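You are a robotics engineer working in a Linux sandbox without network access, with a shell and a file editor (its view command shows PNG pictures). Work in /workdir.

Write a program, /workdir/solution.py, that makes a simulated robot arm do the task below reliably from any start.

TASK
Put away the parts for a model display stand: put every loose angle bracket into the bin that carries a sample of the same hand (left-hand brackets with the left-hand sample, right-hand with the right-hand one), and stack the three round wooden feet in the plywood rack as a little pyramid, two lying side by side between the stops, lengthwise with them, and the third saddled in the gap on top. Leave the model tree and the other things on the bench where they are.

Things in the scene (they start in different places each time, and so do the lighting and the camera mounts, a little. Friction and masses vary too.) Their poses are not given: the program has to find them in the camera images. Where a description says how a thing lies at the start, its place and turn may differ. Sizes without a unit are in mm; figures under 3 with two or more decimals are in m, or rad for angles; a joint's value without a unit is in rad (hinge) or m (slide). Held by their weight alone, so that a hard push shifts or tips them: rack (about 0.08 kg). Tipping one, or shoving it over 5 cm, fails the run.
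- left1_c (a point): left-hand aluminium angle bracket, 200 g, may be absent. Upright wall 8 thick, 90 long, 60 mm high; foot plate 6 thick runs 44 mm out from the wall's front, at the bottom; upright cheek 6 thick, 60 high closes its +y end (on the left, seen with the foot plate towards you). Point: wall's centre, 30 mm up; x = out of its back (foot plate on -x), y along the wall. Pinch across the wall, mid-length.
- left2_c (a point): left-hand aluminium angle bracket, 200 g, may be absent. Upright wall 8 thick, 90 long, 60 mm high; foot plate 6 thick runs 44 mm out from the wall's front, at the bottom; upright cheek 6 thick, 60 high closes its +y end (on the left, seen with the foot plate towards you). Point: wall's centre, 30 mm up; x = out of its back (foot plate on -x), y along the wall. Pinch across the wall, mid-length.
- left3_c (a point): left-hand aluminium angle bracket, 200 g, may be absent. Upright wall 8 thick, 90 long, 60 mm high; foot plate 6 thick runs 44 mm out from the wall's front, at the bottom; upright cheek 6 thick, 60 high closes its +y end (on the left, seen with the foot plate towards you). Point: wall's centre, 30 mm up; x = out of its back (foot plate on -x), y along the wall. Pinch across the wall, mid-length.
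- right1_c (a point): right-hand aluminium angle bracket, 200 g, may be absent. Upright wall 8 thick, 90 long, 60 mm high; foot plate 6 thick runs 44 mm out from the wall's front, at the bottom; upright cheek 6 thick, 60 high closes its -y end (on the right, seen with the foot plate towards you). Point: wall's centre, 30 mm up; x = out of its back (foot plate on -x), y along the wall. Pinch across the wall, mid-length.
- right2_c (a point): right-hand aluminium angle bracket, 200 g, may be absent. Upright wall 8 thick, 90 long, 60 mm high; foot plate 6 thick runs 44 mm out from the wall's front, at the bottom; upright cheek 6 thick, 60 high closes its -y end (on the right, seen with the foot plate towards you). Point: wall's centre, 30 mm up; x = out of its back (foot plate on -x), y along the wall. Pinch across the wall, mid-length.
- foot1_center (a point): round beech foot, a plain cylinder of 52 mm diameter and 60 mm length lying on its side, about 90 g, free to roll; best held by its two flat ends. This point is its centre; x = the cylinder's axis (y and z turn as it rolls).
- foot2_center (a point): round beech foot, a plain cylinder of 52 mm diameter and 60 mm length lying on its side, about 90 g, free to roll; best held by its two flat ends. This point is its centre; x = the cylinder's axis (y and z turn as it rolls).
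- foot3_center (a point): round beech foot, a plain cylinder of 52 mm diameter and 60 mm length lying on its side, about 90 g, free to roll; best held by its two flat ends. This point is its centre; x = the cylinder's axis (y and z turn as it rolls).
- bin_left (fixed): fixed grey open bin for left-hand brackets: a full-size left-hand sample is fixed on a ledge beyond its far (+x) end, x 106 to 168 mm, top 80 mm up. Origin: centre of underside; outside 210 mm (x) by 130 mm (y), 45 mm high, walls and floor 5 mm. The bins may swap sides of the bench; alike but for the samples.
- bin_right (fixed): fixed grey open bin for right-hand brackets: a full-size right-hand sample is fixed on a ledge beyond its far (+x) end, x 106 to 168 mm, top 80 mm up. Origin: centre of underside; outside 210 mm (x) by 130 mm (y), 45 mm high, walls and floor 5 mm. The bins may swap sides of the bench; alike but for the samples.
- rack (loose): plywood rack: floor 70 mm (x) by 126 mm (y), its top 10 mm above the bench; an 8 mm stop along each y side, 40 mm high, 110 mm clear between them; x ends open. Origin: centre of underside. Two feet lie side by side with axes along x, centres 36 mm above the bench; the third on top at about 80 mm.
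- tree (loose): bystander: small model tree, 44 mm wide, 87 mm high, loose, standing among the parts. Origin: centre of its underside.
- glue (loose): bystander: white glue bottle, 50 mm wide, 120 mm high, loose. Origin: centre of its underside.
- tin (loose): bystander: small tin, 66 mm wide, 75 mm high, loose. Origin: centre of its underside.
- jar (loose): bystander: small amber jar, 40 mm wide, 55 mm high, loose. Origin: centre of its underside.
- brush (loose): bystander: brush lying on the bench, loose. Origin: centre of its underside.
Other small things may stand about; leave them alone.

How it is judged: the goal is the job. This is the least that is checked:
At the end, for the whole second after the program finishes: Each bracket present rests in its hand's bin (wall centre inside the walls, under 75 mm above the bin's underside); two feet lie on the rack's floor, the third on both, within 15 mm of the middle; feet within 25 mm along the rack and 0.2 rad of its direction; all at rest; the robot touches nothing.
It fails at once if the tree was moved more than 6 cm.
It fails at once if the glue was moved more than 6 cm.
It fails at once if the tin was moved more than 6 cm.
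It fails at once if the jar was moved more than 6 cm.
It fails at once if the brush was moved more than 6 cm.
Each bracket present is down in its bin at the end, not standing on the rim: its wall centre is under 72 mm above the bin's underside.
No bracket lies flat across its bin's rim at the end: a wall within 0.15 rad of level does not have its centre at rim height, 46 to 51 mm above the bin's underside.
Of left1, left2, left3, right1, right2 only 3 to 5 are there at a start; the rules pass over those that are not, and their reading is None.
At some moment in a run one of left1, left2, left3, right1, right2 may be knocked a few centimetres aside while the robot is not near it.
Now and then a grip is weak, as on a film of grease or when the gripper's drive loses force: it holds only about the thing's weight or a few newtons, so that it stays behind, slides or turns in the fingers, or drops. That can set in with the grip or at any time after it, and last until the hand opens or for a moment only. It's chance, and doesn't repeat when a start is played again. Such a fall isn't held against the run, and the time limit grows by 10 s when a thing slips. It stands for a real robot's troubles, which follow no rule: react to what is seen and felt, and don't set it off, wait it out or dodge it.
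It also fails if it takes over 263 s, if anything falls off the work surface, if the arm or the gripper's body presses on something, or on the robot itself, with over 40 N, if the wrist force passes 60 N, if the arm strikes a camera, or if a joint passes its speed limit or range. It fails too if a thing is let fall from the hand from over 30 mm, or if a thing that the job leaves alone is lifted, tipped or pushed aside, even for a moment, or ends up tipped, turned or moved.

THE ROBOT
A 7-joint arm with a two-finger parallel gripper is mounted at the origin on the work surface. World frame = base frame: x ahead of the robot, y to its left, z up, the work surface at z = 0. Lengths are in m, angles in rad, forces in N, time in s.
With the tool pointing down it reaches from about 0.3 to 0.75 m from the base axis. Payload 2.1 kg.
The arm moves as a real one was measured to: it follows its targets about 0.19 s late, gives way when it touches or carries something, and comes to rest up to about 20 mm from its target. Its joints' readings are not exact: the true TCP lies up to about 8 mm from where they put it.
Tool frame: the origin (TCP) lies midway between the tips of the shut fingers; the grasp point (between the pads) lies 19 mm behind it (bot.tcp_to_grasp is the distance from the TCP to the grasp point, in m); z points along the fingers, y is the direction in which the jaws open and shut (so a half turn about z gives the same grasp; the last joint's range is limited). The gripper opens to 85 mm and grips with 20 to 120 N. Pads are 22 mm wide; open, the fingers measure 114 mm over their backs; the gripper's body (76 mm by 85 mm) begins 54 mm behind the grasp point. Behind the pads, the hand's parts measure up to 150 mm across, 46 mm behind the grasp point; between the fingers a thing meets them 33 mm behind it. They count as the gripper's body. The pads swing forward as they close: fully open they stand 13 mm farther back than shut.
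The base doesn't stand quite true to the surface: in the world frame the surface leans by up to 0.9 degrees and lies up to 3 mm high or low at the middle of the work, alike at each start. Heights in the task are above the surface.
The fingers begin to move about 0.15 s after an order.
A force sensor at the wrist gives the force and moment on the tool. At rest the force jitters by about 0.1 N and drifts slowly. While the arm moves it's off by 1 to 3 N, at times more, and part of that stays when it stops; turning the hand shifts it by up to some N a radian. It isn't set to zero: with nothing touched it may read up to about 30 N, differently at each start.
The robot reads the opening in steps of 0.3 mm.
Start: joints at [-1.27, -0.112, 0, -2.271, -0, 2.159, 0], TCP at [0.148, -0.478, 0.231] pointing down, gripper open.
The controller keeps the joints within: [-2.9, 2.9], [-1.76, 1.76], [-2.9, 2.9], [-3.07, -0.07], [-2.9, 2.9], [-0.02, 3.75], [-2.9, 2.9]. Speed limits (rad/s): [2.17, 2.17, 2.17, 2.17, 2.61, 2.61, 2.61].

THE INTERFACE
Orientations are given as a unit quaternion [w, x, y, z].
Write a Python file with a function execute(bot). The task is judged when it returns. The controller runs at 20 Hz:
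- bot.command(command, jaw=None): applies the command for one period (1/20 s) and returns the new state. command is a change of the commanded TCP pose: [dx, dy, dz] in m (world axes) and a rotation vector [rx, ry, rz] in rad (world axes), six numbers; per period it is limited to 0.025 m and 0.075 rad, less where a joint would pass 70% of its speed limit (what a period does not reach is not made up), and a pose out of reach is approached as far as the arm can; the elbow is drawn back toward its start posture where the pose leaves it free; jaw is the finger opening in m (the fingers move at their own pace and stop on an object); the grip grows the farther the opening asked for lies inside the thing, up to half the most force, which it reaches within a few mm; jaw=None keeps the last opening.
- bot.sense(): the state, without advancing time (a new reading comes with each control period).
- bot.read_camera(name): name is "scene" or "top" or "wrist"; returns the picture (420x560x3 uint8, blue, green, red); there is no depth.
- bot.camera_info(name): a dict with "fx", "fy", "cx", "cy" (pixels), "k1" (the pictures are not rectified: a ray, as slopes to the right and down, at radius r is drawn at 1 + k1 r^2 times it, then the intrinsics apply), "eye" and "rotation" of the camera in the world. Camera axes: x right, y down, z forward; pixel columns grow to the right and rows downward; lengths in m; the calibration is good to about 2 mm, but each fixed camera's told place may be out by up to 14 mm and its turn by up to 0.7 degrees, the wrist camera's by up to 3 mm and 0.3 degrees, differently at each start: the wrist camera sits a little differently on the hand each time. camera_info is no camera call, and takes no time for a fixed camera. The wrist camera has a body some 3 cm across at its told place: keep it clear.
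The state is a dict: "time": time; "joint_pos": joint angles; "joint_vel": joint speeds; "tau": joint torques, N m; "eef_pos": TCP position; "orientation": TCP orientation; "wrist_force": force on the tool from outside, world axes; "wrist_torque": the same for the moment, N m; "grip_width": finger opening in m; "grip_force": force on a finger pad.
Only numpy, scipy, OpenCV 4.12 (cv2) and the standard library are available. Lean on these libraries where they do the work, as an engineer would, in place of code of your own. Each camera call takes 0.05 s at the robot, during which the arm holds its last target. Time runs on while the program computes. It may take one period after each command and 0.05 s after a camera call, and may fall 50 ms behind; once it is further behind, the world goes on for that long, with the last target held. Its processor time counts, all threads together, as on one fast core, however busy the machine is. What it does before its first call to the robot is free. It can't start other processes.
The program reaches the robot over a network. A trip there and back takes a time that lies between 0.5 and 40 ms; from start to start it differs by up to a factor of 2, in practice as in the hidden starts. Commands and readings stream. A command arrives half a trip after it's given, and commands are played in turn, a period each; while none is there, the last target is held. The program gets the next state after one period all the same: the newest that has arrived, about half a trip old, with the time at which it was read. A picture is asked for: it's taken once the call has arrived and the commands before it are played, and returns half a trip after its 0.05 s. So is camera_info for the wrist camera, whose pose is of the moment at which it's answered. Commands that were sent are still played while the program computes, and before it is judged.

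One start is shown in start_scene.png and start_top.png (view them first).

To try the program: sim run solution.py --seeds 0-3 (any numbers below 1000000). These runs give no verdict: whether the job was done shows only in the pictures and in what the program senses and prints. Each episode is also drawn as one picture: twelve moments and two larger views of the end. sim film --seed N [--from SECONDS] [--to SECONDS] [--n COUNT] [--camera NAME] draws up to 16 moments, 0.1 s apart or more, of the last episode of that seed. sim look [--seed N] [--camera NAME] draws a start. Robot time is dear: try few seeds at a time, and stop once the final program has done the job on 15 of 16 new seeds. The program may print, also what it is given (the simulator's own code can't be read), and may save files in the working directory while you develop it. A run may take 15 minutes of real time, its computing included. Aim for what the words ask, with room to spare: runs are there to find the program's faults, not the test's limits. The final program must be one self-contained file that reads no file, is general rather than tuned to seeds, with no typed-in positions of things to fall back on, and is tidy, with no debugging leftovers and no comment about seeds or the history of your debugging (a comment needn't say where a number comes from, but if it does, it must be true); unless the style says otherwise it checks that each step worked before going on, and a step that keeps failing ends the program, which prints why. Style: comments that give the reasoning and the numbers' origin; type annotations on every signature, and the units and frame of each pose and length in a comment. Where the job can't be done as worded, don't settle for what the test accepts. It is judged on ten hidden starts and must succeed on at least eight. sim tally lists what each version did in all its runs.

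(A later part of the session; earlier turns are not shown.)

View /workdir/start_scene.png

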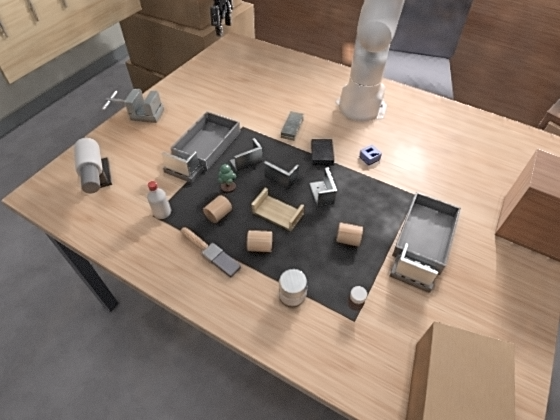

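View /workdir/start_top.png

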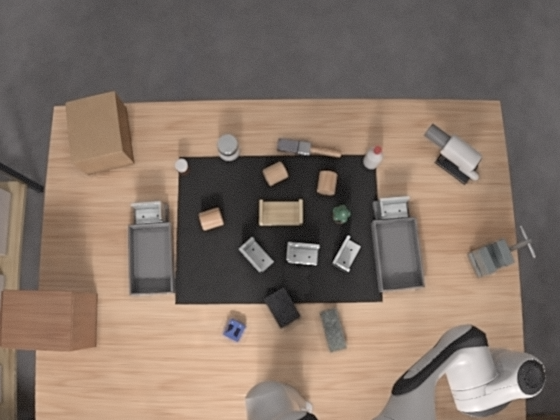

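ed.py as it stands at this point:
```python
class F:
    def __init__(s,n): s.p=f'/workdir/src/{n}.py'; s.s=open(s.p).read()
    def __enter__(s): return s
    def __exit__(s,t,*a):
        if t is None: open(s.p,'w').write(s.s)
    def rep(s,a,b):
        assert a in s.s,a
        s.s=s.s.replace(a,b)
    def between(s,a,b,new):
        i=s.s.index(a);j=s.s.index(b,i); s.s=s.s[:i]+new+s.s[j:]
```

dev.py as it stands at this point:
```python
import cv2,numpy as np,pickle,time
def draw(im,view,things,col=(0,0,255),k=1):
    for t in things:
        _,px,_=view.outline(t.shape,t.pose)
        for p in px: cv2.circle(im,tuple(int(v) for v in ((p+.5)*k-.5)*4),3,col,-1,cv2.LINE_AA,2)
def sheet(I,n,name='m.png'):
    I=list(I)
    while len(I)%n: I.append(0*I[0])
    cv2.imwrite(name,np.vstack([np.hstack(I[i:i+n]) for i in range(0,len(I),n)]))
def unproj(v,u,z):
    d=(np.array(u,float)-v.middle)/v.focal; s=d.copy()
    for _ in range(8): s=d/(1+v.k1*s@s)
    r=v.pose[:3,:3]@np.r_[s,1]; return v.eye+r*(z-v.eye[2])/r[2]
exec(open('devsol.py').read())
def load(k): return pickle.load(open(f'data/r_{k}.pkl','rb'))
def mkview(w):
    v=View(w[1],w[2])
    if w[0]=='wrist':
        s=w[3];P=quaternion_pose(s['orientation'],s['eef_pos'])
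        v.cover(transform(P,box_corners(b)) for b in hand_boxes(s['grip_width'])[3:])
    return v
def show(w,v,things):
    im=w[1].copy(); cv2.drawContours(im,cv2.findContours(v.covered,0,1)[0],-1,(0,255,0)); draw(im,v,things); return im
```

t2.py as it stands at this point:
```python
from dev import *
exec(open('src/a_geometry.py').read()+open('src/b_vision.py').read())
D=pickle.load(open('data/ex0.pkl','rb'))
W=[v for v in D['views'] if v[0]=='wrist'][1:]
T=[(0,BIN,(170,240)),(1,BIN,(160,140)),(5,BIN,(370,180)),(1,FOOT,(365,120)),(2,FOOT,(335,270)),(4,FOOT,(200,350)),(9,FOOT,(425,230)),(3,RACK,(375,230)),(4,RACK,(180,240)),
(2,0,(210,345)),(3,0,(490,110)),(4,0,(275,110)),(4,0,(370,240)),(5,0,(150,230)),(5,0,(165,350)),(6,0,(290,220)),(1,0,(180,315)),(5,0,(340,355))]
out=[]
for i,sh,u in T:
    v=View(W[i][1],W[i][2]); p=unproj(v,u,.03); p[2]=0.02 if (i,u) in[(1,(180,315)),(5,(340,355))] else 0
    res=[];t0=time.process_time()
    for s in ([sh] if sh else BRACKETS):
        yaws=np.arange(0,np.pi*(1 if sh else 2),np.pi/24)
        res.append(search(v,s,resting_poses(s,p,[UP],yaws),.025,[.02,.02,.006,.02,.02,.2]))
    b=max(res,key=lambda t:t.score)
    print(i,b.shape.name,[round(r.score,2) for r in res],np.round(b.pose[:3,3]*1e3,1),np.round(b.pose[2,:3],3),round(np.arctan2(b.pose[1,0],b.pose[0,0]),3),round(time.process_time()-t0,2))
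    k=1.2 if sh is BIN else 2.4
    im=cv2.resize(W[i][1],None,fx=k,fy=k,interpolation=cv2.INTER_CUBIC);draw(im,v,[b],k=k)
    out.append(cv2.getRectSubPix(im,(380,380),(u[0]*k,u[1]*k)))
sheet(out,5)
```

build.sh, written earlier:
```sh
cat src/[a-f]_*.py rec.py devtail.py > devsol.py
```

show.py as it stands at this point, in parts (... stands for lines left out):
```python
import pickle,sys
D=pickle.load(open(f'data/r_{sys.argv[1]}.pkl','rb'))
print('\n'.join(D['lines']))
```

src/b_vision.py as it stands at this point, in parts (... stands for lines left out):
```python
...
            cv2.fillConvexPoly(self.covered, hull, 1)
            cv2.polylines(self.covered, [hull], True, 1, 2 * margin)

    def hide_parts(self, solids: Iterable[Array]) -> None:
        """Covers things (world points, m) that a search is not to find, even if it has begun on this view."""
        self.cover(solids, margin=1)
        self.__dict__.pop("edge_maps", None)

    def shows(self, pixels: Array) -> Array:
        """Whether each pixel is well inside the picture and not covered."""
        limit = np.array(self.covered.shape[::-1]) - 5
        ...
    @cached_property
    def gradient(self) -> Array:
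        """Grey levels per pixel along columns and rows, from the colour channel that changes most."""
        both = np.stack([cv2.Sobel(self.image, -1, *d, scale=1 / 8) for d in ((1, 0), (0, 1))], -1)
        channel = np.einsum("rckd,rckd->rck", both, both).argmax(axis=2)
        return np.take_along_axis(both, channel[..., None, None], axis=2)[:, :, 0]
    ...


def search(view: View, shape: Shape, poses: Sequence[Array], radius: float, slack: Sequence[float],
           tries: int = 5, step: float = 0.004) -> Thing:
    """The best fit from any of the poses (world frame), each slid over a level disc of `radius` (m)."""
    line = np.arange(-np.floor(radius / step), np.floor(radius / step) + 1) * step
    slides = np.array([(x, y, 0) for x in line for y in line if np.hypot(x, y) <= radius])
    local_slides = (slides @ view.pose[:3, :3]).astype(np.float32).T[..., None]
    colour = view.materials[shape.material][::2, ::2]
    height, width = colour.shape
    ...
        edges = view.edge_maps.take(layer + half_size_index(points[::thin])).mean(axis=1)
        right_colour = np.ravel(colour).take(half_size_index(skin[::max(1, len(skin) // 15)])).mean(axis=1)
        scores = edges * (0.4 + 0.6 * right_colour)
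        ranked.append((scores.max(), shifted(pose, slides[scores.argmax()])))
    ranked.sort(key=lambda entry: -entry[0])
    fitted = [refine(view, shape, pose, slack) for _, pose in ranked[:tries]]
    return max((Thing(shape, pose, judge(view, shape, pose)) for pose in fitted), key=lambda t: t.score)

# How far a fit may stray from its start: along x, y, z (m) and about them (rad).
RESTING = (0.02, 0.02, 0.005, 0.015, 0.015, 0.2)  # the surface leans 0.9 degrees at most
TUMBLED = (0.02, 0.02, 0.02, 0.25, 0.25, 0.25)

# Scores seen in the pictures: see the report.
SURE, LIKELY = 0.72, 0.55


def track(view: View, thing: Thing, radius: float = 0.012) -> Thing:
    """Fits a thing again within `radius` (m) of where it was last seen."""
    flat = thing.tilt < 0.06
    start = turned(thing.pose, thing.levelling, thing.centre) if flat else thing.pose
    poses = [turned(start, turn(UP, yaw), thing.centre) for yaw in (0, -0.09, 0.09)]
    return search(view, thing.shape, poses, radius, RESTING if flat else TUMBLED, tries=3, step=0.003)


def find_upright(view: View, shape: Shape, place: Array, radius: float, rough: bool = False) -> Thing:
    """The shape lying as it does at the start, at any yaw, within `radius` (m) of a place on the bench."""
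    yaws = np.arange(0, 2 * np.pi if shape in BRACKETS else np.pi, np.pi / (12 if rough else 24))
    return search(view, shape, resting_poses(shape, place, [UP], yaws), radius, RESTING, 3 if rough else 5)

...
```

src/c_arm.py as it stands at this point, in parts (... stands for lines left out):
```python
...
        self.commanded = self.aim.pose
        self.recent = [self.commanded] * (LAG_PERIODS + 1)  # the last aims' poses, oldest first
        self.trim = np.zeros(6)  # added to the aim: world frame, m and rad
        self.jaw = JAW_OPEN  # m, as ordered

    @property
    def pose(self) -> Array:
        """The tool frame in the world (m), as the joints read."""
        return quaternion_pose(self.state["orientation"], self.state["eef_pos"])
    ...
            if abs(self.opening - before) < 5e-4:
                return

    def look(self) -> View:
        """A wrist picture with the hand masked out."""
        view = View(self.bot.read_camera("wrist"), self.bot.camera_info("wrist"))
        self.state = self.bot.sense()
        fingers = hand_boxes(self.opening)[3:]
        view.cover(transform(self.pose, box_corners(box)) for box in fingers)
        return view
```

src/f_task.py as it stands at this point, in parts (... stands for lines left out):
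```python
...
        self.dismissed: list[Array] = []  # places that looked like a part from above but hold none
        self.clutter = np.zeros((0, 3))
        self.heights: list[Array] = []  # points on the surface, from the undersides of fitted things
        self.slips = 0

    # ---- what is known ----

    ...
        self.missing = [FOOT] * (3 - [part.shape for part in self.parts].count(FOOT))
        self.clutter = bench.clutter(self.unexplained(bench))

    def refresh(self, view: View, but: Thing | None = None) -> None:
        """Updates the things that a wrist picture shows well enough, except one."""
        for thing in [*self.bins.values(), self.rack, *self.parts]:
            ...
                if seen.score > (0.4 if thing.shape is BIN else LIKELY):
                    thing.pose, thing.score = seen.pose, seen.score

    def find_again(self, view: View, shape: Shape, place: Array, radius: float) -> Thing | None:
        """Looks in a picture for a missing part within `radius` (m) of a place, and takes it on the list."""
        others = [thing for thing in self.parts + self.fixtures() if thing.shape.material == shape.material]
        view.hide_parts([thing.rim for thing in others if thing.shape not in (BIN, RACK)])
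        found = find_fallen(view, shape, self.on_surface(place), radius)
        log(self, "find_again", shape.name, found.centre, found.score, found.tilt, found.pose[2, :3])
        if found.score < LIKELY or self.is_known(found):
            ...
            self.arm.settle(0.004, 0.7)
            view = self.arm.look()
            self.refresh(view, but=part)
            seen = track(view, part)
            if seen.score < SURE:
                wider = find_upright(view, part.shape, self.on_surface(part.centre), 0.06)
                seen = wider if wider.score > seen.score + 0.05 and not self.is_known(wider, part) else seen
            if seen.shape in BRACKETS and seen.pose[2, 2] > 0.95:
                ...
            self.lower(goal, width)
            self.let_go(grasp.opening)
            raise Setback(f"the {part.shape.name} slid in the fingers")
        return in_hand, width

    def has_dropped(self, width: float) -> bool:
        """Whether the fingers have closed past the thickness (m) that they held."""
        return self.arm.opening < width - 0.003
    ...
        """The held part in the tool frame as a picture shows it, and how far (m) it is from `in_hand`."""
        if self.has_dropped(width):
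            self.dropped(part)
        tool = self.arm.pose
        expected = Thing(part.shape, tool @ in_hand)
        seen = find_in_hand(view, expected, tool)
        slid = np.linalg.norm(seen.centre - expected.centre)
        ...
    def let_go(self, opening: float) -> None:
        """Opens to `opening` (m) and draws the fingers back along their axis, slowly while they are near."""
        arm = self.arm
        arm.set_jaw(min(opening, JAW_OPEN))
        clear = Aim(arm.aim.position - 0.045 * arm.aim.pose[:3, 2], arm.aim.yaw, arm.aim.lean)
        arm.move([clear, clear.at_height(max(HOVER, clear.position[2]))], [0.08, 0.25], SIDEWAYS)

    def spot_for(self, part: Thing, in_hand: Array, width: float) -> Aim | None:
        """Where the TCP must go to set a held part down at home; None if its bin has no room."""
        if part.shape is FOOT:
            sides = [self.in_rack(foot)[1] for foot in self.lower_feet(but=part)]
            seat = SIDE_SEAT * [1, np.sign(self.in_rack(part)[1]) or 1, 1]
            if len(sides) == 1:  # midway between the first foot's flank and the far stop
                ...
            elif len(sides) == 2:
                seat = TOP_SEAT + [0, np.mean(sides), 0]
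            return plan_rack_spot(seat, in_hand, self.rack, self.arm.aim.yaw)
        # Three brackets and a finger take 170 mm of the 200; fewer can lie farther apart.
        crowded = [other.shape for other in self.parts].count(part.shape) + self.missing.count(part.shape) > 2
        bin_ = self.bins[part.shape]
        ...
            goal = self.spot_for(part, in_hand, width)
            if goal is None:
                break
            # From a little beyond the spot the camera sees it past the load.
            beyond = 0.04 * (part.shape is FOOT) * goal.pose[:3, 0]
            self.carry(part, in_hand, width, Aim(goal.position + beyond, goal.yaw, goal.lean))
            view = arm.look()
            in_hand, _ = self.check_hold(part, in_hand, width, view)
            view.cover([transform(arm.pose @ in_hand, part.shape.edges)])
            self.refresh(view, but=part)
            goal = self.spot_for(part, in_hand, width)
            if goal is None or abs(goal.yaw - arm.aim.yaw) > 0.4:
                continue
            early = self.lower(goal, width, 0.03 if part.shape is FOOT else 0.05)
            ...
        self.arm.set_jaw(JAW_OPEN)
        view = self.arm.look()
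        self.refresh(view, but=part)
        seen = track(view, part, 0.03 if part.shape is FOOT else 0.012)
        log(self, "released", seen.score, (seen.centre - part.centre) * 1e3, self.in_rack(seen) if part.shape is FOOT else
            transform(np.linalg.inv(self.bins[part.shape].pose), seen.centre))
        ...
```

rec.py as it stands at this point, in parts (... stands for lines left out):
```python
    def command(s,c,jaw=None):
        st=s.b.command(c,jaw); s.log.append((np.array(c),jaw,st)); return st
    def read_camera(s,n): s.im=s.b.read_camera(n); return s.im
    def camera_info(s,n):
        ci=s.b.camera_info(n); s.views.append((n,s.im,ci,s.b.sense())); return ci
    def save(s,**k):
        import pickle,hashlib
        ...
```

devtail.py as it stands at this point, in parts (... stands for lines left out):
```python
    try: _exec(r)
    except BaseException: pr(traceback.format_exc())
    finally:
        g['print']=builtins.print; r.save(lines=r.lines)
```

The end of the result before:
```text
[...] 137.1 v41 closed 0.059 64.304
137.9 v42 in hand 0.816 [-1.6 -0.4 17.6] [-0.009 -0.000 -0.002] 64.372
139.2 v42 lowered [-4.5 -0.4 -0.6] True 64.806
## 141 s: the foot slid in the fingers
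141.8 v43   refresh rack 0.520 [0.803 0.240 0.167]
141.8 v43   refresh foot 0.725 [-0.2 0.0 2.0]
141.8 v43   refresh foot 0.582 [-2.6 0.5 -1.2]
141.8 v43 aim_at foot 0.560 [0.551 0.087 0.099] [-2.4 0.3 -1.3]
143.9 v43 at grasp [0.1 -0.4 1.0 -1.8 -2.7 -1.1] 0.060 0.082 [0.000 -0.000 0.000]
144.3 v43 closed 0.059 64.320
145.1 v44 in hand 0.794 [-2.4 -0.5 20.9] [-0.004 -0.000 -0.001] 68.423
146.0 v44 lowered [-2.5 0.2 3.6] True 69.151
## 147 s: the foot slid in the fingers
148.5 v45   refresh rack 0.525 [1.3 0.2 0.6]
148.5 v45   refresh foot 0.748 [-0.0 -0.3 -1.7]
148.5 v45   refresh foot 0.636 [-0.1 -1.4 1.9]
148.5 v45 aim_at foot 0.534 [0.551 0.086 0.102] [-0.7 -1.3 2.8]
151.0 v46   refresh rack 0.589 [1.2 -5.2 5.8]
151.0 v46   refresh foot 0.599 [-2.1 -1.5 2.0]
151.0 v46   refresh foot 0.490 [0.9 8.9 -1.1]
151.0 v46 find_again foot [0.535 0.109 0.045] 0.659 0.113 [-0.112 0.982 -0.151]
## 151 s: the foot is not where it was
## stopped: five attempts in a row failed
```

View /workdir/pics/film_4_0.png

```bash
cd /workdir; cat > vs.py <<'E'
import sys,pickle,cv2,numpy as np
D=pickle.load(open(f'data/r_{sys.argv[1]}.pkl','rb'))
I=[]
for a in sys.argv[2:]:
    im=D['views'][int(a)][1].copy(); cv2.putText(im,a,(5,20),0,.7,(0,255,255),2); I.append(im)
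while len(I)%3: I.append(0*I[0])
cv2.imwrite('m.png',np.vstack([np.hstack(I[i:i+3]) for i in range(0,len(I),3)]))
E
python vs.py aebd5 10 11 21 22 28 29 30 33 34 37 38 39
```

View /workdir/m.png

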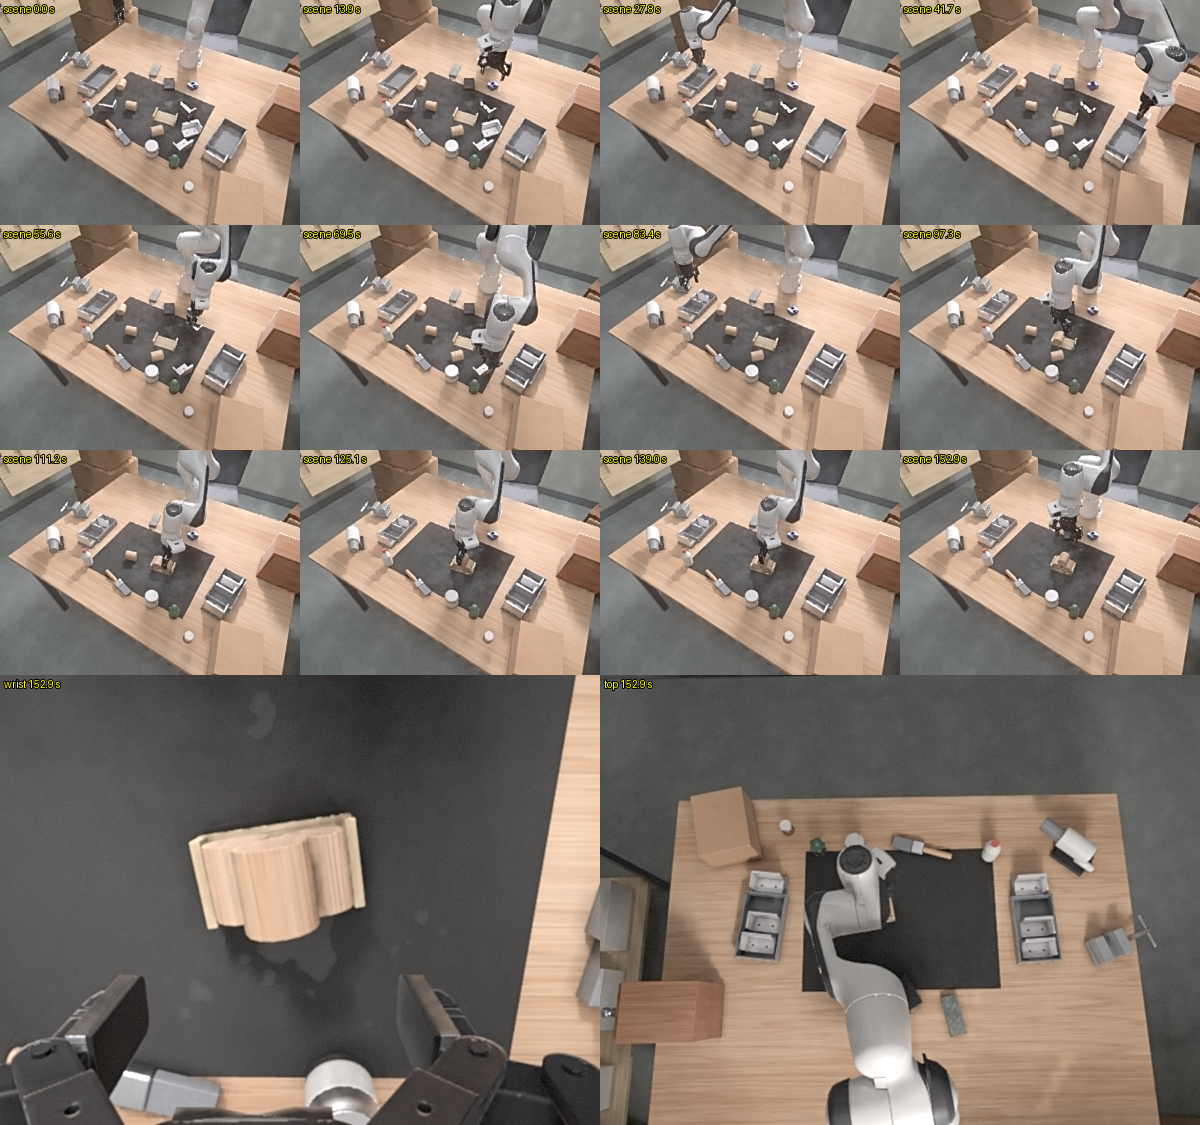

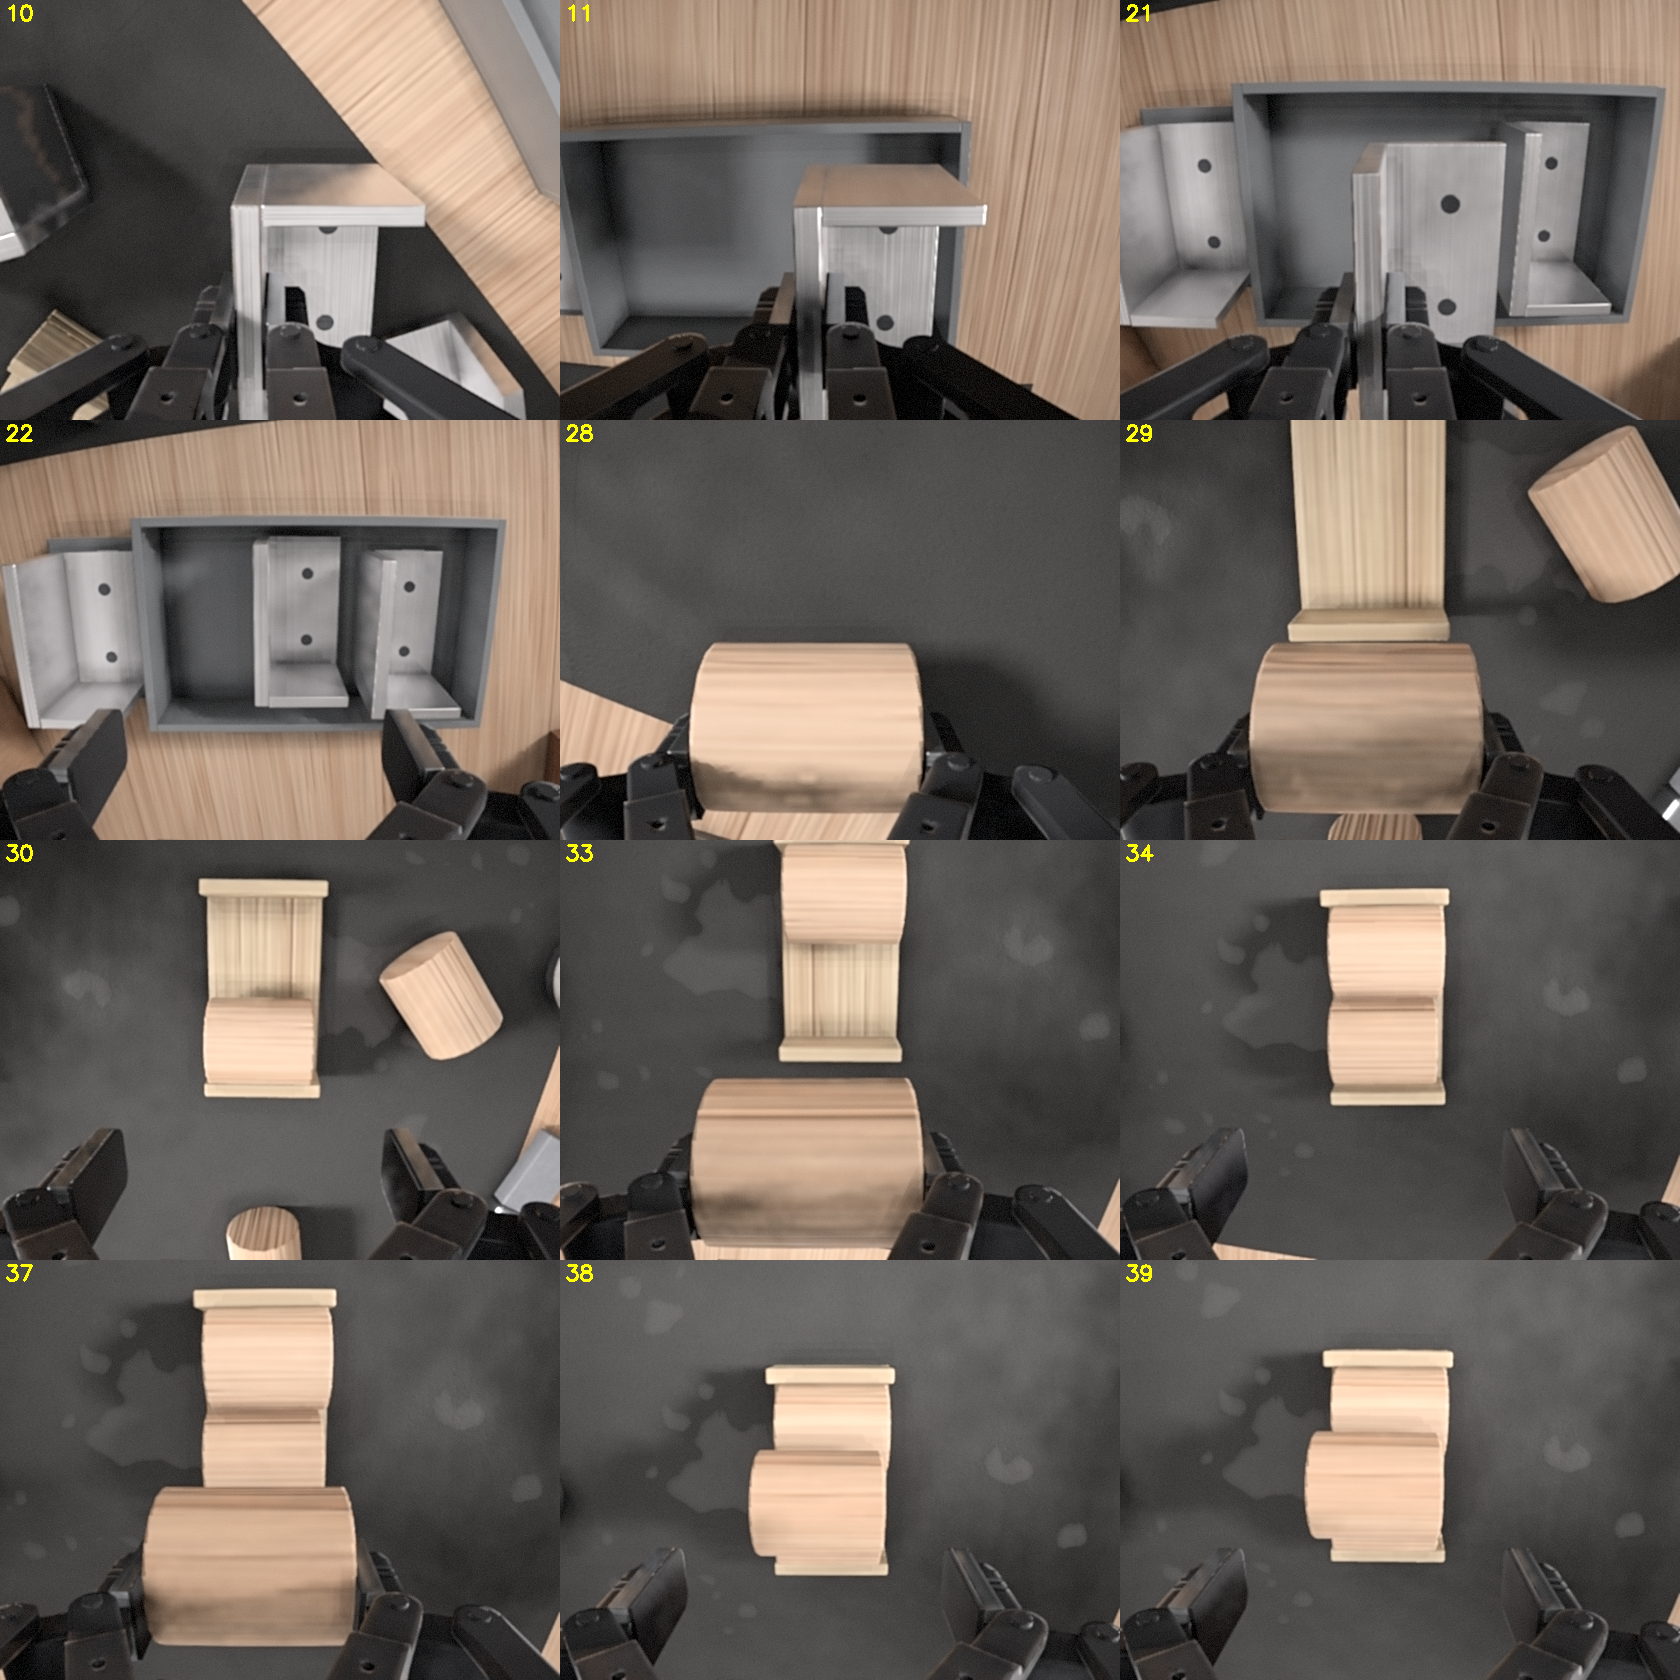

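```bash
cd /workdir; python - <<'E'
from ed import F
with F('b_vision') as f:
    f.between("    def hide_parts(","    def shows(",'''    def without(self, solids: Sequence[Array]) -> View:
        """A copy in which the convex hulls of these sets of world points (m) are hidden as well."""
        if not solids:
            return self
        self.edge_maps, self.materials  # computed once here, and shared with the copy
        view = copy.copy(self)
        view.covered = self.covered.copy()
        view.cover(solids, margin=2)
        view.edge_maps = np.where(view.covered[::2, ::2] > 0, np.float32(0.3), self.edge_maps)
        return view

''')
    f.between("        both = np.stack(","        channel =",'''        # Beech is pinker than plywood: amplified, red minus green parts them better than their grain does.
        pink = 3 * cv2.GaussianBlur(self.image[..., 2] - self.image[..., 1], (0, 0), 0.8)
        channels = np.dstack([self.image, pink])
        both = np.stack([cv2.Sobel(channels, -1, *d, scale=1 / 8) for d in ((1, 0), (0, 1))], -1)
''')
    f.rep('''        ranked.append((scores.max(), shifted(pose, slides[scores.argmax()])))
''','''        for _ in range(peaks):
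            best = scores.argmax()
            ranked.append((scores[best], shifted(pose, slides[best])))
            scores[np.linalg.norm(slides - slides[best], axis=1) < 1.5 * step] = 0
''')
    f.rep("tries: int = 5, step: float = 0.004) -> Thing:","tries: int = 5, step: float = 0.004, peaks: int = 1) -> Thing:")
    f.rep('''each slid over a level disc of `radius` (m)."""''','''each slid over a level disc of `radius` (m).

    Slides are `step` (m) apart; each pose offers its `peaks` best, and the best `tries` of all are refined.
    """''')
    f.rep("TUMBLED = (","SEATED = (0.02, 0.02, 0.001, 0.005, 0.005, 0.2)  # on a support whose height is known\nTUMBLED = (")
    f.between("    poses = [turned(start, turn(UP, yaw)","\n\ndef find_upright",'''    nudge = 0.006 / thing.shape.size.max()  # rad; moves its ends by 3 mm
    poses = [turned(start, turn(UP, k * nudge), thing.centre) for k in (0, -1, 1)]
    return search(view, thing.shape, poses, radius, SEATED if flat else TUMBLED, tries=6, step=0.0025, peaks=3)
''')
    f.rep("flat = thing.tilt < 0.06","flat = thing.tilt < FLAT")
    f.rep("SURE, LIKELY =","FLAT = 0.06  # rad; a thing tilted less is taken to lie flat\nSURE, LIKELY =")
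with F('c_arm') as f:
    f.rep('''        self.jaw = JAW_OPEN  # m, as ordered
''','''        self.jaw = JAW_OPEN  # m, as ordered
        info = bot.camera_info("wrist")
        self.tool_in_camera = np.linalg.inv(quaternion_pose(info["rotation"], info["eye"])) @ self.pose
''')
    f.between("    def look(self)","        return view",'''    def tool_in(self, view: View) -> Array:
        """The tool frame in the world (m) at the moment of a wrist picture."""
        return view.pose @ self.tool_in_camera

    def look(self) -> View:
        """A wrist picture with the hand masked out."""
        before = self.bot.camera_info("wrist")
        view = View(self.bot.read_camera("wrist"), self.bot.camera_info("wrist"))
        # The arm may still creep: the picture was taken about a third of the way between the two poses.
        earlier = quaternion_pose(before["rotation"], before["eye"])
        spin = cv2.Rodrigues(rotation_vector(view.pose[:3, :3] @ earlier[:3, :3].T) / 3)[0]
        view.pose = make_pose(spin @ earlier[:3, :3], (2 * earlier[:3, 3] + view.eye) / 3)
        self.state = self.bot.sense()
        view.cover(transform(self.tool_in(view), box_corners(box)) for box in hand_boxes(self.opening)[3:])
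''')
with F('f_task') as f:
    f.between("    def refresh(","    def find_again",'''    def follow(self, view: View, thing: Thing, radius: float = 0.012) -> Thing:
        """Fits a thing again, within `radius` (m), at the height of what it rests on.

        One picture tells height poorly when part of the thing is hidden, and the error would
        leak into its place; so a flat thing is put on the nearest level that could carry it.
        """
        levels = [0.0]
        if thing.shape in BRACKETS and any(self.lies_over(thing, bin_) for bin_ in self.bins.values()):
            levels = [FLOOR]
        elif thing.shape is FOOT and self.lies_over(thing, self.rack):
            levels = [SIDE_SEAT[2] - FOOT.radius, TOP_SEAT[2] - FOOT.radius]
        underside = thing.centre[2] - thing.shape.rest_height(thing.pose[:3, :3])
        drop = min(self.on_surface(thing.centre)[2] + np.array(levels) - underside, key=abs)
        start = Thing(thing.shape, shifted(thing.pose, UP * drop * (thing.tilt < FLAT and abs(drop) < 0.012)))
        return track(view.without([part.rim for part in self.lying_on(thing)]), start, radius)

    @staticmethod
    def lies_over(part: Thing, other: Thing) -> bool:
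        """Whether a part's centre is above another thing's outline, or within 10 mm of it."""
        level = np.r_[part.centre[:2], other.centre[2]]
        return clearance(other.shape.bounds, other.pose, level[None]) < 0.01

    def lying_on(self, thing: Thing) -> list[Thing]:
        """The parts that lie in or on a thing."""
        return [part for part in self.parts if part.centre[2] > thing.centre[2] + (0.02 if thing in self.parts else 0)
                and self.lies_over(part, thing)]

    def refresh(self, view: View, but: Thing | None = None) -> None:
        """Updates the things that a wrist picture shows well enough, except one."""
        for thing in [*self.bins.values(), self.rack, *self.parts]:
            is_part = thing in self.parts
            if thing is but or (is_part and self.lying_on(thing)):
                continue
            if view.share_shown(thing.rim) > (0.8 if is_part else 0.5):
                seen = self.follow(view, thing, 0.012 if is_part else 0.016)
                log(self, "  refresh", thing.shape.name, seen.score, (seen.centre - thing.centre) * 1e3)
                if seen.score > (LIKELY if is_part else 0.4):
                    # Most of a change is the arm's reading error, which shifts the contents alike.
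                    for part in [] if is_part else self.lying_on(thing):
                        part.pose = seen.pose @ np.linalg.inv(thing.pose) @ part.pose
                    thing.pose = seen.pose

''')
    f.rep("        view.hide_parts([thing.rim for thing in others if thing.shape not in (BIN, RACK)])\n","        view = view.without([thing.rim for thing in others if thing.shape not in (BIN, RACK)])\n")
    f.rep("            seen = track(view, part)\n","            seen = self.follow(view, part)\n")
    f.rep("self.on_surface(part.centre), 0.06)","self.on_surface(part.centre), 0.08)")
    f.rep("seen = track(view, part, 0.03 if part.shape is FOOT else 0.012)","seen = self.follow(view, part, 0.012)")
    f.rep("        tool = self.arm.pose\n        expected","        tool = self.arm.tool_in(view)\n        expected")
    f.rep("view.cover([transform(arm.pose @ in_hand, part.shape.edges)])\n            self.refresh(view, but=part)","self.refresh(view.without([transform(arm.tool_in(view) @ in_hand, part.shape.edges)]), but=part)")
    f.between("            sides = [self.in_rack(foot)[1]","        # Three brackets",'''            lower = self.lower_feet(but=part)
            side = -np.sign(self.in_rack(lower[0])[1]) if lower else np.copysign(1, self.in_rack(part)[1])
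            seat = TOP_SEAT if len(lower) == 2 else SIDE_SEAT * [1, side, 1]
            return plan_rack_spot(seat, in_hand, self.rack, self.arm.aim.yaw)
''')
    f.between("            # From a little beyond","            view = arm.look()",'''            above = goal
            if part.shape is FOOT:  # the camera sees the rack past the load from 45 mm beyond its middle
                above = Aim(self.rack.centre + 0.045 * goal.pose[:3, 0], goal.yaw).at_height(0.085)
            self.carry(part, in_hand, width, above)
''')
    f.rep("            if goal is None or abs(goal.yaw - arm.aim.yaw) > 0.4:","            if goal is None or abs(goal.yaw - arm.aim.yaw) > 0.4:")
    # a held part must not count as lying where it was picked
    f.rep("        return in_hand, width\n\n    def has_dropped","        self.held = part\n        return in_hand, width\n\n    def has_dropped")
    f.rep("        self.slips = 0\n","        self.held: Thing | None = None  # while it is in the hand, its pose is where it came from\n        self.slips = 0\n")
    f.rep("                and self.lies_over(part, thing)]","                and part is not self.held and self.lies_over(part, thing)]")
    f.rep("        arm.set_jaw(min(opening, JAW_OPEN))\n","        arm.set_jaw(min(opening, JAW_OPEN))\n        self.held = None\n")
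E
sed -i "s/    def camera_info(s,n):/    def camera_info(s,n):\n        if getattr(s,'im',None) is None: return s.b.camera_info(n)/; s/s.b.sense())); return ci/s.b.sense())); s.im=None; return ci/" rec.py
cat >> devtail.py <<'E'
_follow=Job.follow
def _f(self,view,thing,radius=0.012):
    r=_follow(self,view,thing,radius); d=lambda t:(t.shape.name,t.pose.copy(),t.score)
    self.bot.fits.append((len(self.bot.views)-1,view.pose.copy(),np.packbits(view.covered),d(thing),d(r),[d(p) for p in self.lying_on(thing)],radius)); return r
Job.follow=_f
E
sed -i 's/r.lines=\[\];/r.lines=[]; r.fits=[];/; s/r.save(lines=r.lines)/r.save(lines=r.lines,fits=r.fits)/' devtail.py
sh build.sh
cat > t6.py <<'E'
from dev import *
D=load('aebd5'); out=[]
rack=Thing(RACK,make_pose(turn(UP,.183),[.553,.092,.006]))
def foot(r,y,z): return Thing(FOOT,r.pose@make_pose(np.eye(3),[0,y,z]))
for i,n in((29,0),(30,1),(33,1),(34,2),(37,2),(38,3),(39,3),(41,3),(46,3)):
    w=D['views'][i]; v=mkview(w); s=w[3]
    if s['grip_width']<.07: v=v.without([transform(quaternion_pose(s['orientation'],s['eef_pos'])@make_pose(turn(UP,np.pi/2),[-.003,0,-.016]),FOOT.edges)])
    S=[(-.028,.036),(.028,.036),(0,.079)][:n]
    t0=time.process_time()
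    r=track(v.without([foot(rack,*a).rim for a in S]),rack,.016)
    T=[track(v,foot(r,*a)) for a in (S if n<3 else S[2:])]
    print(i,round(r.score,2),np.round(r.centre*1e3,1),[(round(t.score,2),np.round(transform(np.linalg.inv(r.pose),t.centre)*1e3,1)) for t in T],round(time.process_time()-t0,2))
    out.append(show(w,v,[r]+T))
for i,p,y in((21,(.519,.427,.007),-.115),(15,(.519,.427,.007),-.115),(11,(.486,-.435,.003),.06)):
    w=D['views'][i]; v=mkview(w); s=w[3];v=v.without([transform(quaternion_pose(s['orientation'],s['eef_pos']),box_corners(boxes_mm((-50,50,6,-50,-30,30))[0]))])
    r=track(v,Thing(BIN,make_pose(turn(UP,y),p)),.016); print(r.score,r.centre); out.append(show(w,v,[r]))
sheet(out,3)
E
python t6.py; python t2.py
```

```bash
cd /workdir; python t6.py >/dev/null
```

View /workdir/m.png

```text
29 0.7 [547.   94.7  25.9] [] 0.06
30 0.73 [549.   85.3  25.6] [(0.76, array([ -1. , -29. ,  35.9]))] 0.4
33 0.59 [549.2  96.8  26.4] [(0.78, array([ -1.3, -37.2,  36. ]))] 0.12
34 0.73 [551.2  82.4  26. ] [(0.89, array([ -1.5, -29.6,  35.5])), (0.78, array([ 0.8, 22.4, 36. ]))] 0.3
37 0.6 [551.2  82.6  26. ] [(0.83, array([ -1.6, -29.5,  35.7])), (0.75, array([ 0.5, 19.7, 35.9]))] 0.17
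38 0.64 [551.1  82.   26. ] [(0.81, array([ 3.5,  0.4, 78.9]))] 0.24
39 0.62 [551.5  82.2  26. ] [(0.72, array([ 3.7,  0.4, 79. ]))] 0.26
41 0.6 [551.1  82.   26. ] [(0.78, array([ 1.8,  0.5, 78.6]))] 0.24
46 0.66 [553.2  78.1  26.1] [(0.66, array([-1. ,  0.6, 78.5]))] 0.25
0.6361787947464974 [0.51418777 0.43543705 0.03037952]
0.4800258404221046 [0.51565373 0.43703495 0.03085405]
0.5414930056914125 [ 0.48358614 -0.42827021  0.024819  ]
0 bin [0.74] [ 486.6 -433.5    3.7] [-0.006 -0.019  1.   ] 0.06 0.3
1 bin [0.73] [ 487.  -434.     3.9] [-0.005 -0.021  1.   ] 0.06 0.36
5 bin [0.63] [521.9 433.6   2.2] [ 0.005 -0.037  0.999] 3.031 0.3
1 foot [0.85] [ 466.1 -274.5   28.6] [-0.007 -0.002  1.   ] 0.402 0.23
2 foot [0.99] [ 584.5 -116.3   30.8] [-0.002 -0.     1.   ] 1.85 0.36
4 foot [0.91] [663.9 102.6  30.5] [-0.015 -0.001  1.   ] 2.374 0.18
9 foot [0.97] [ 584.1 -113.    29.6] [-0.016  0.003  1.   ] 1.844 0.19
3 rack [0.81] [550.2  89.4   4. ] [ 0.008 -0.012  1.   ] 0.183 0.32
4 rack [0.84] [552.8  93.    7.6] [ 0.013 -0.008  1.   ] 0.183 0.35
2 left-hand bracket [0.79, 0.52] [ 680.6 -224.8   31.3] [-0.013 -0.027  1.   ] 0.285 0.51
3 left-hand bracket [0.86, 0.66] [459.2 161.7  31.2] [-0.004  0.004  1.   ] -0.446 0.6
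4 left-hand bracket [0.85, 0.65] [461.5 164.1  38.3] [ 0.001 -0.001  1.   ] -0.447 0.65
4 right-hand bracket [0.64, 0.87] [543.9 234.5  35.2] [-0.014  0.015  1.   ] -2.282 0.56
5 right-hand bracket [0.48, 0.84] [546.  237.   38.5] [-0.011  0.015  1.   ] -2.282 0.54
5 right-hand bracket [0.6, 0.77] [674.9 274.8  41.6] [-0.003  0.002  1.   ] 1.173 0.52
6 left-hand bracket [0.82, 0.69] [461.5 165.2  39.1] [ 0.015 -0.006  1.   ] -0.447 0.59
1 right-hand bracket [0.56, 0.64] [ 646.3 -424.1   51.3] [-0.012 -0.013  1.   ] 0.058 0.66
5 left-hand bracket [0.57, 0.54] [683.8 414.1  45.8] [-0.02  -0.001  1.   ] -0.124 0.5
```

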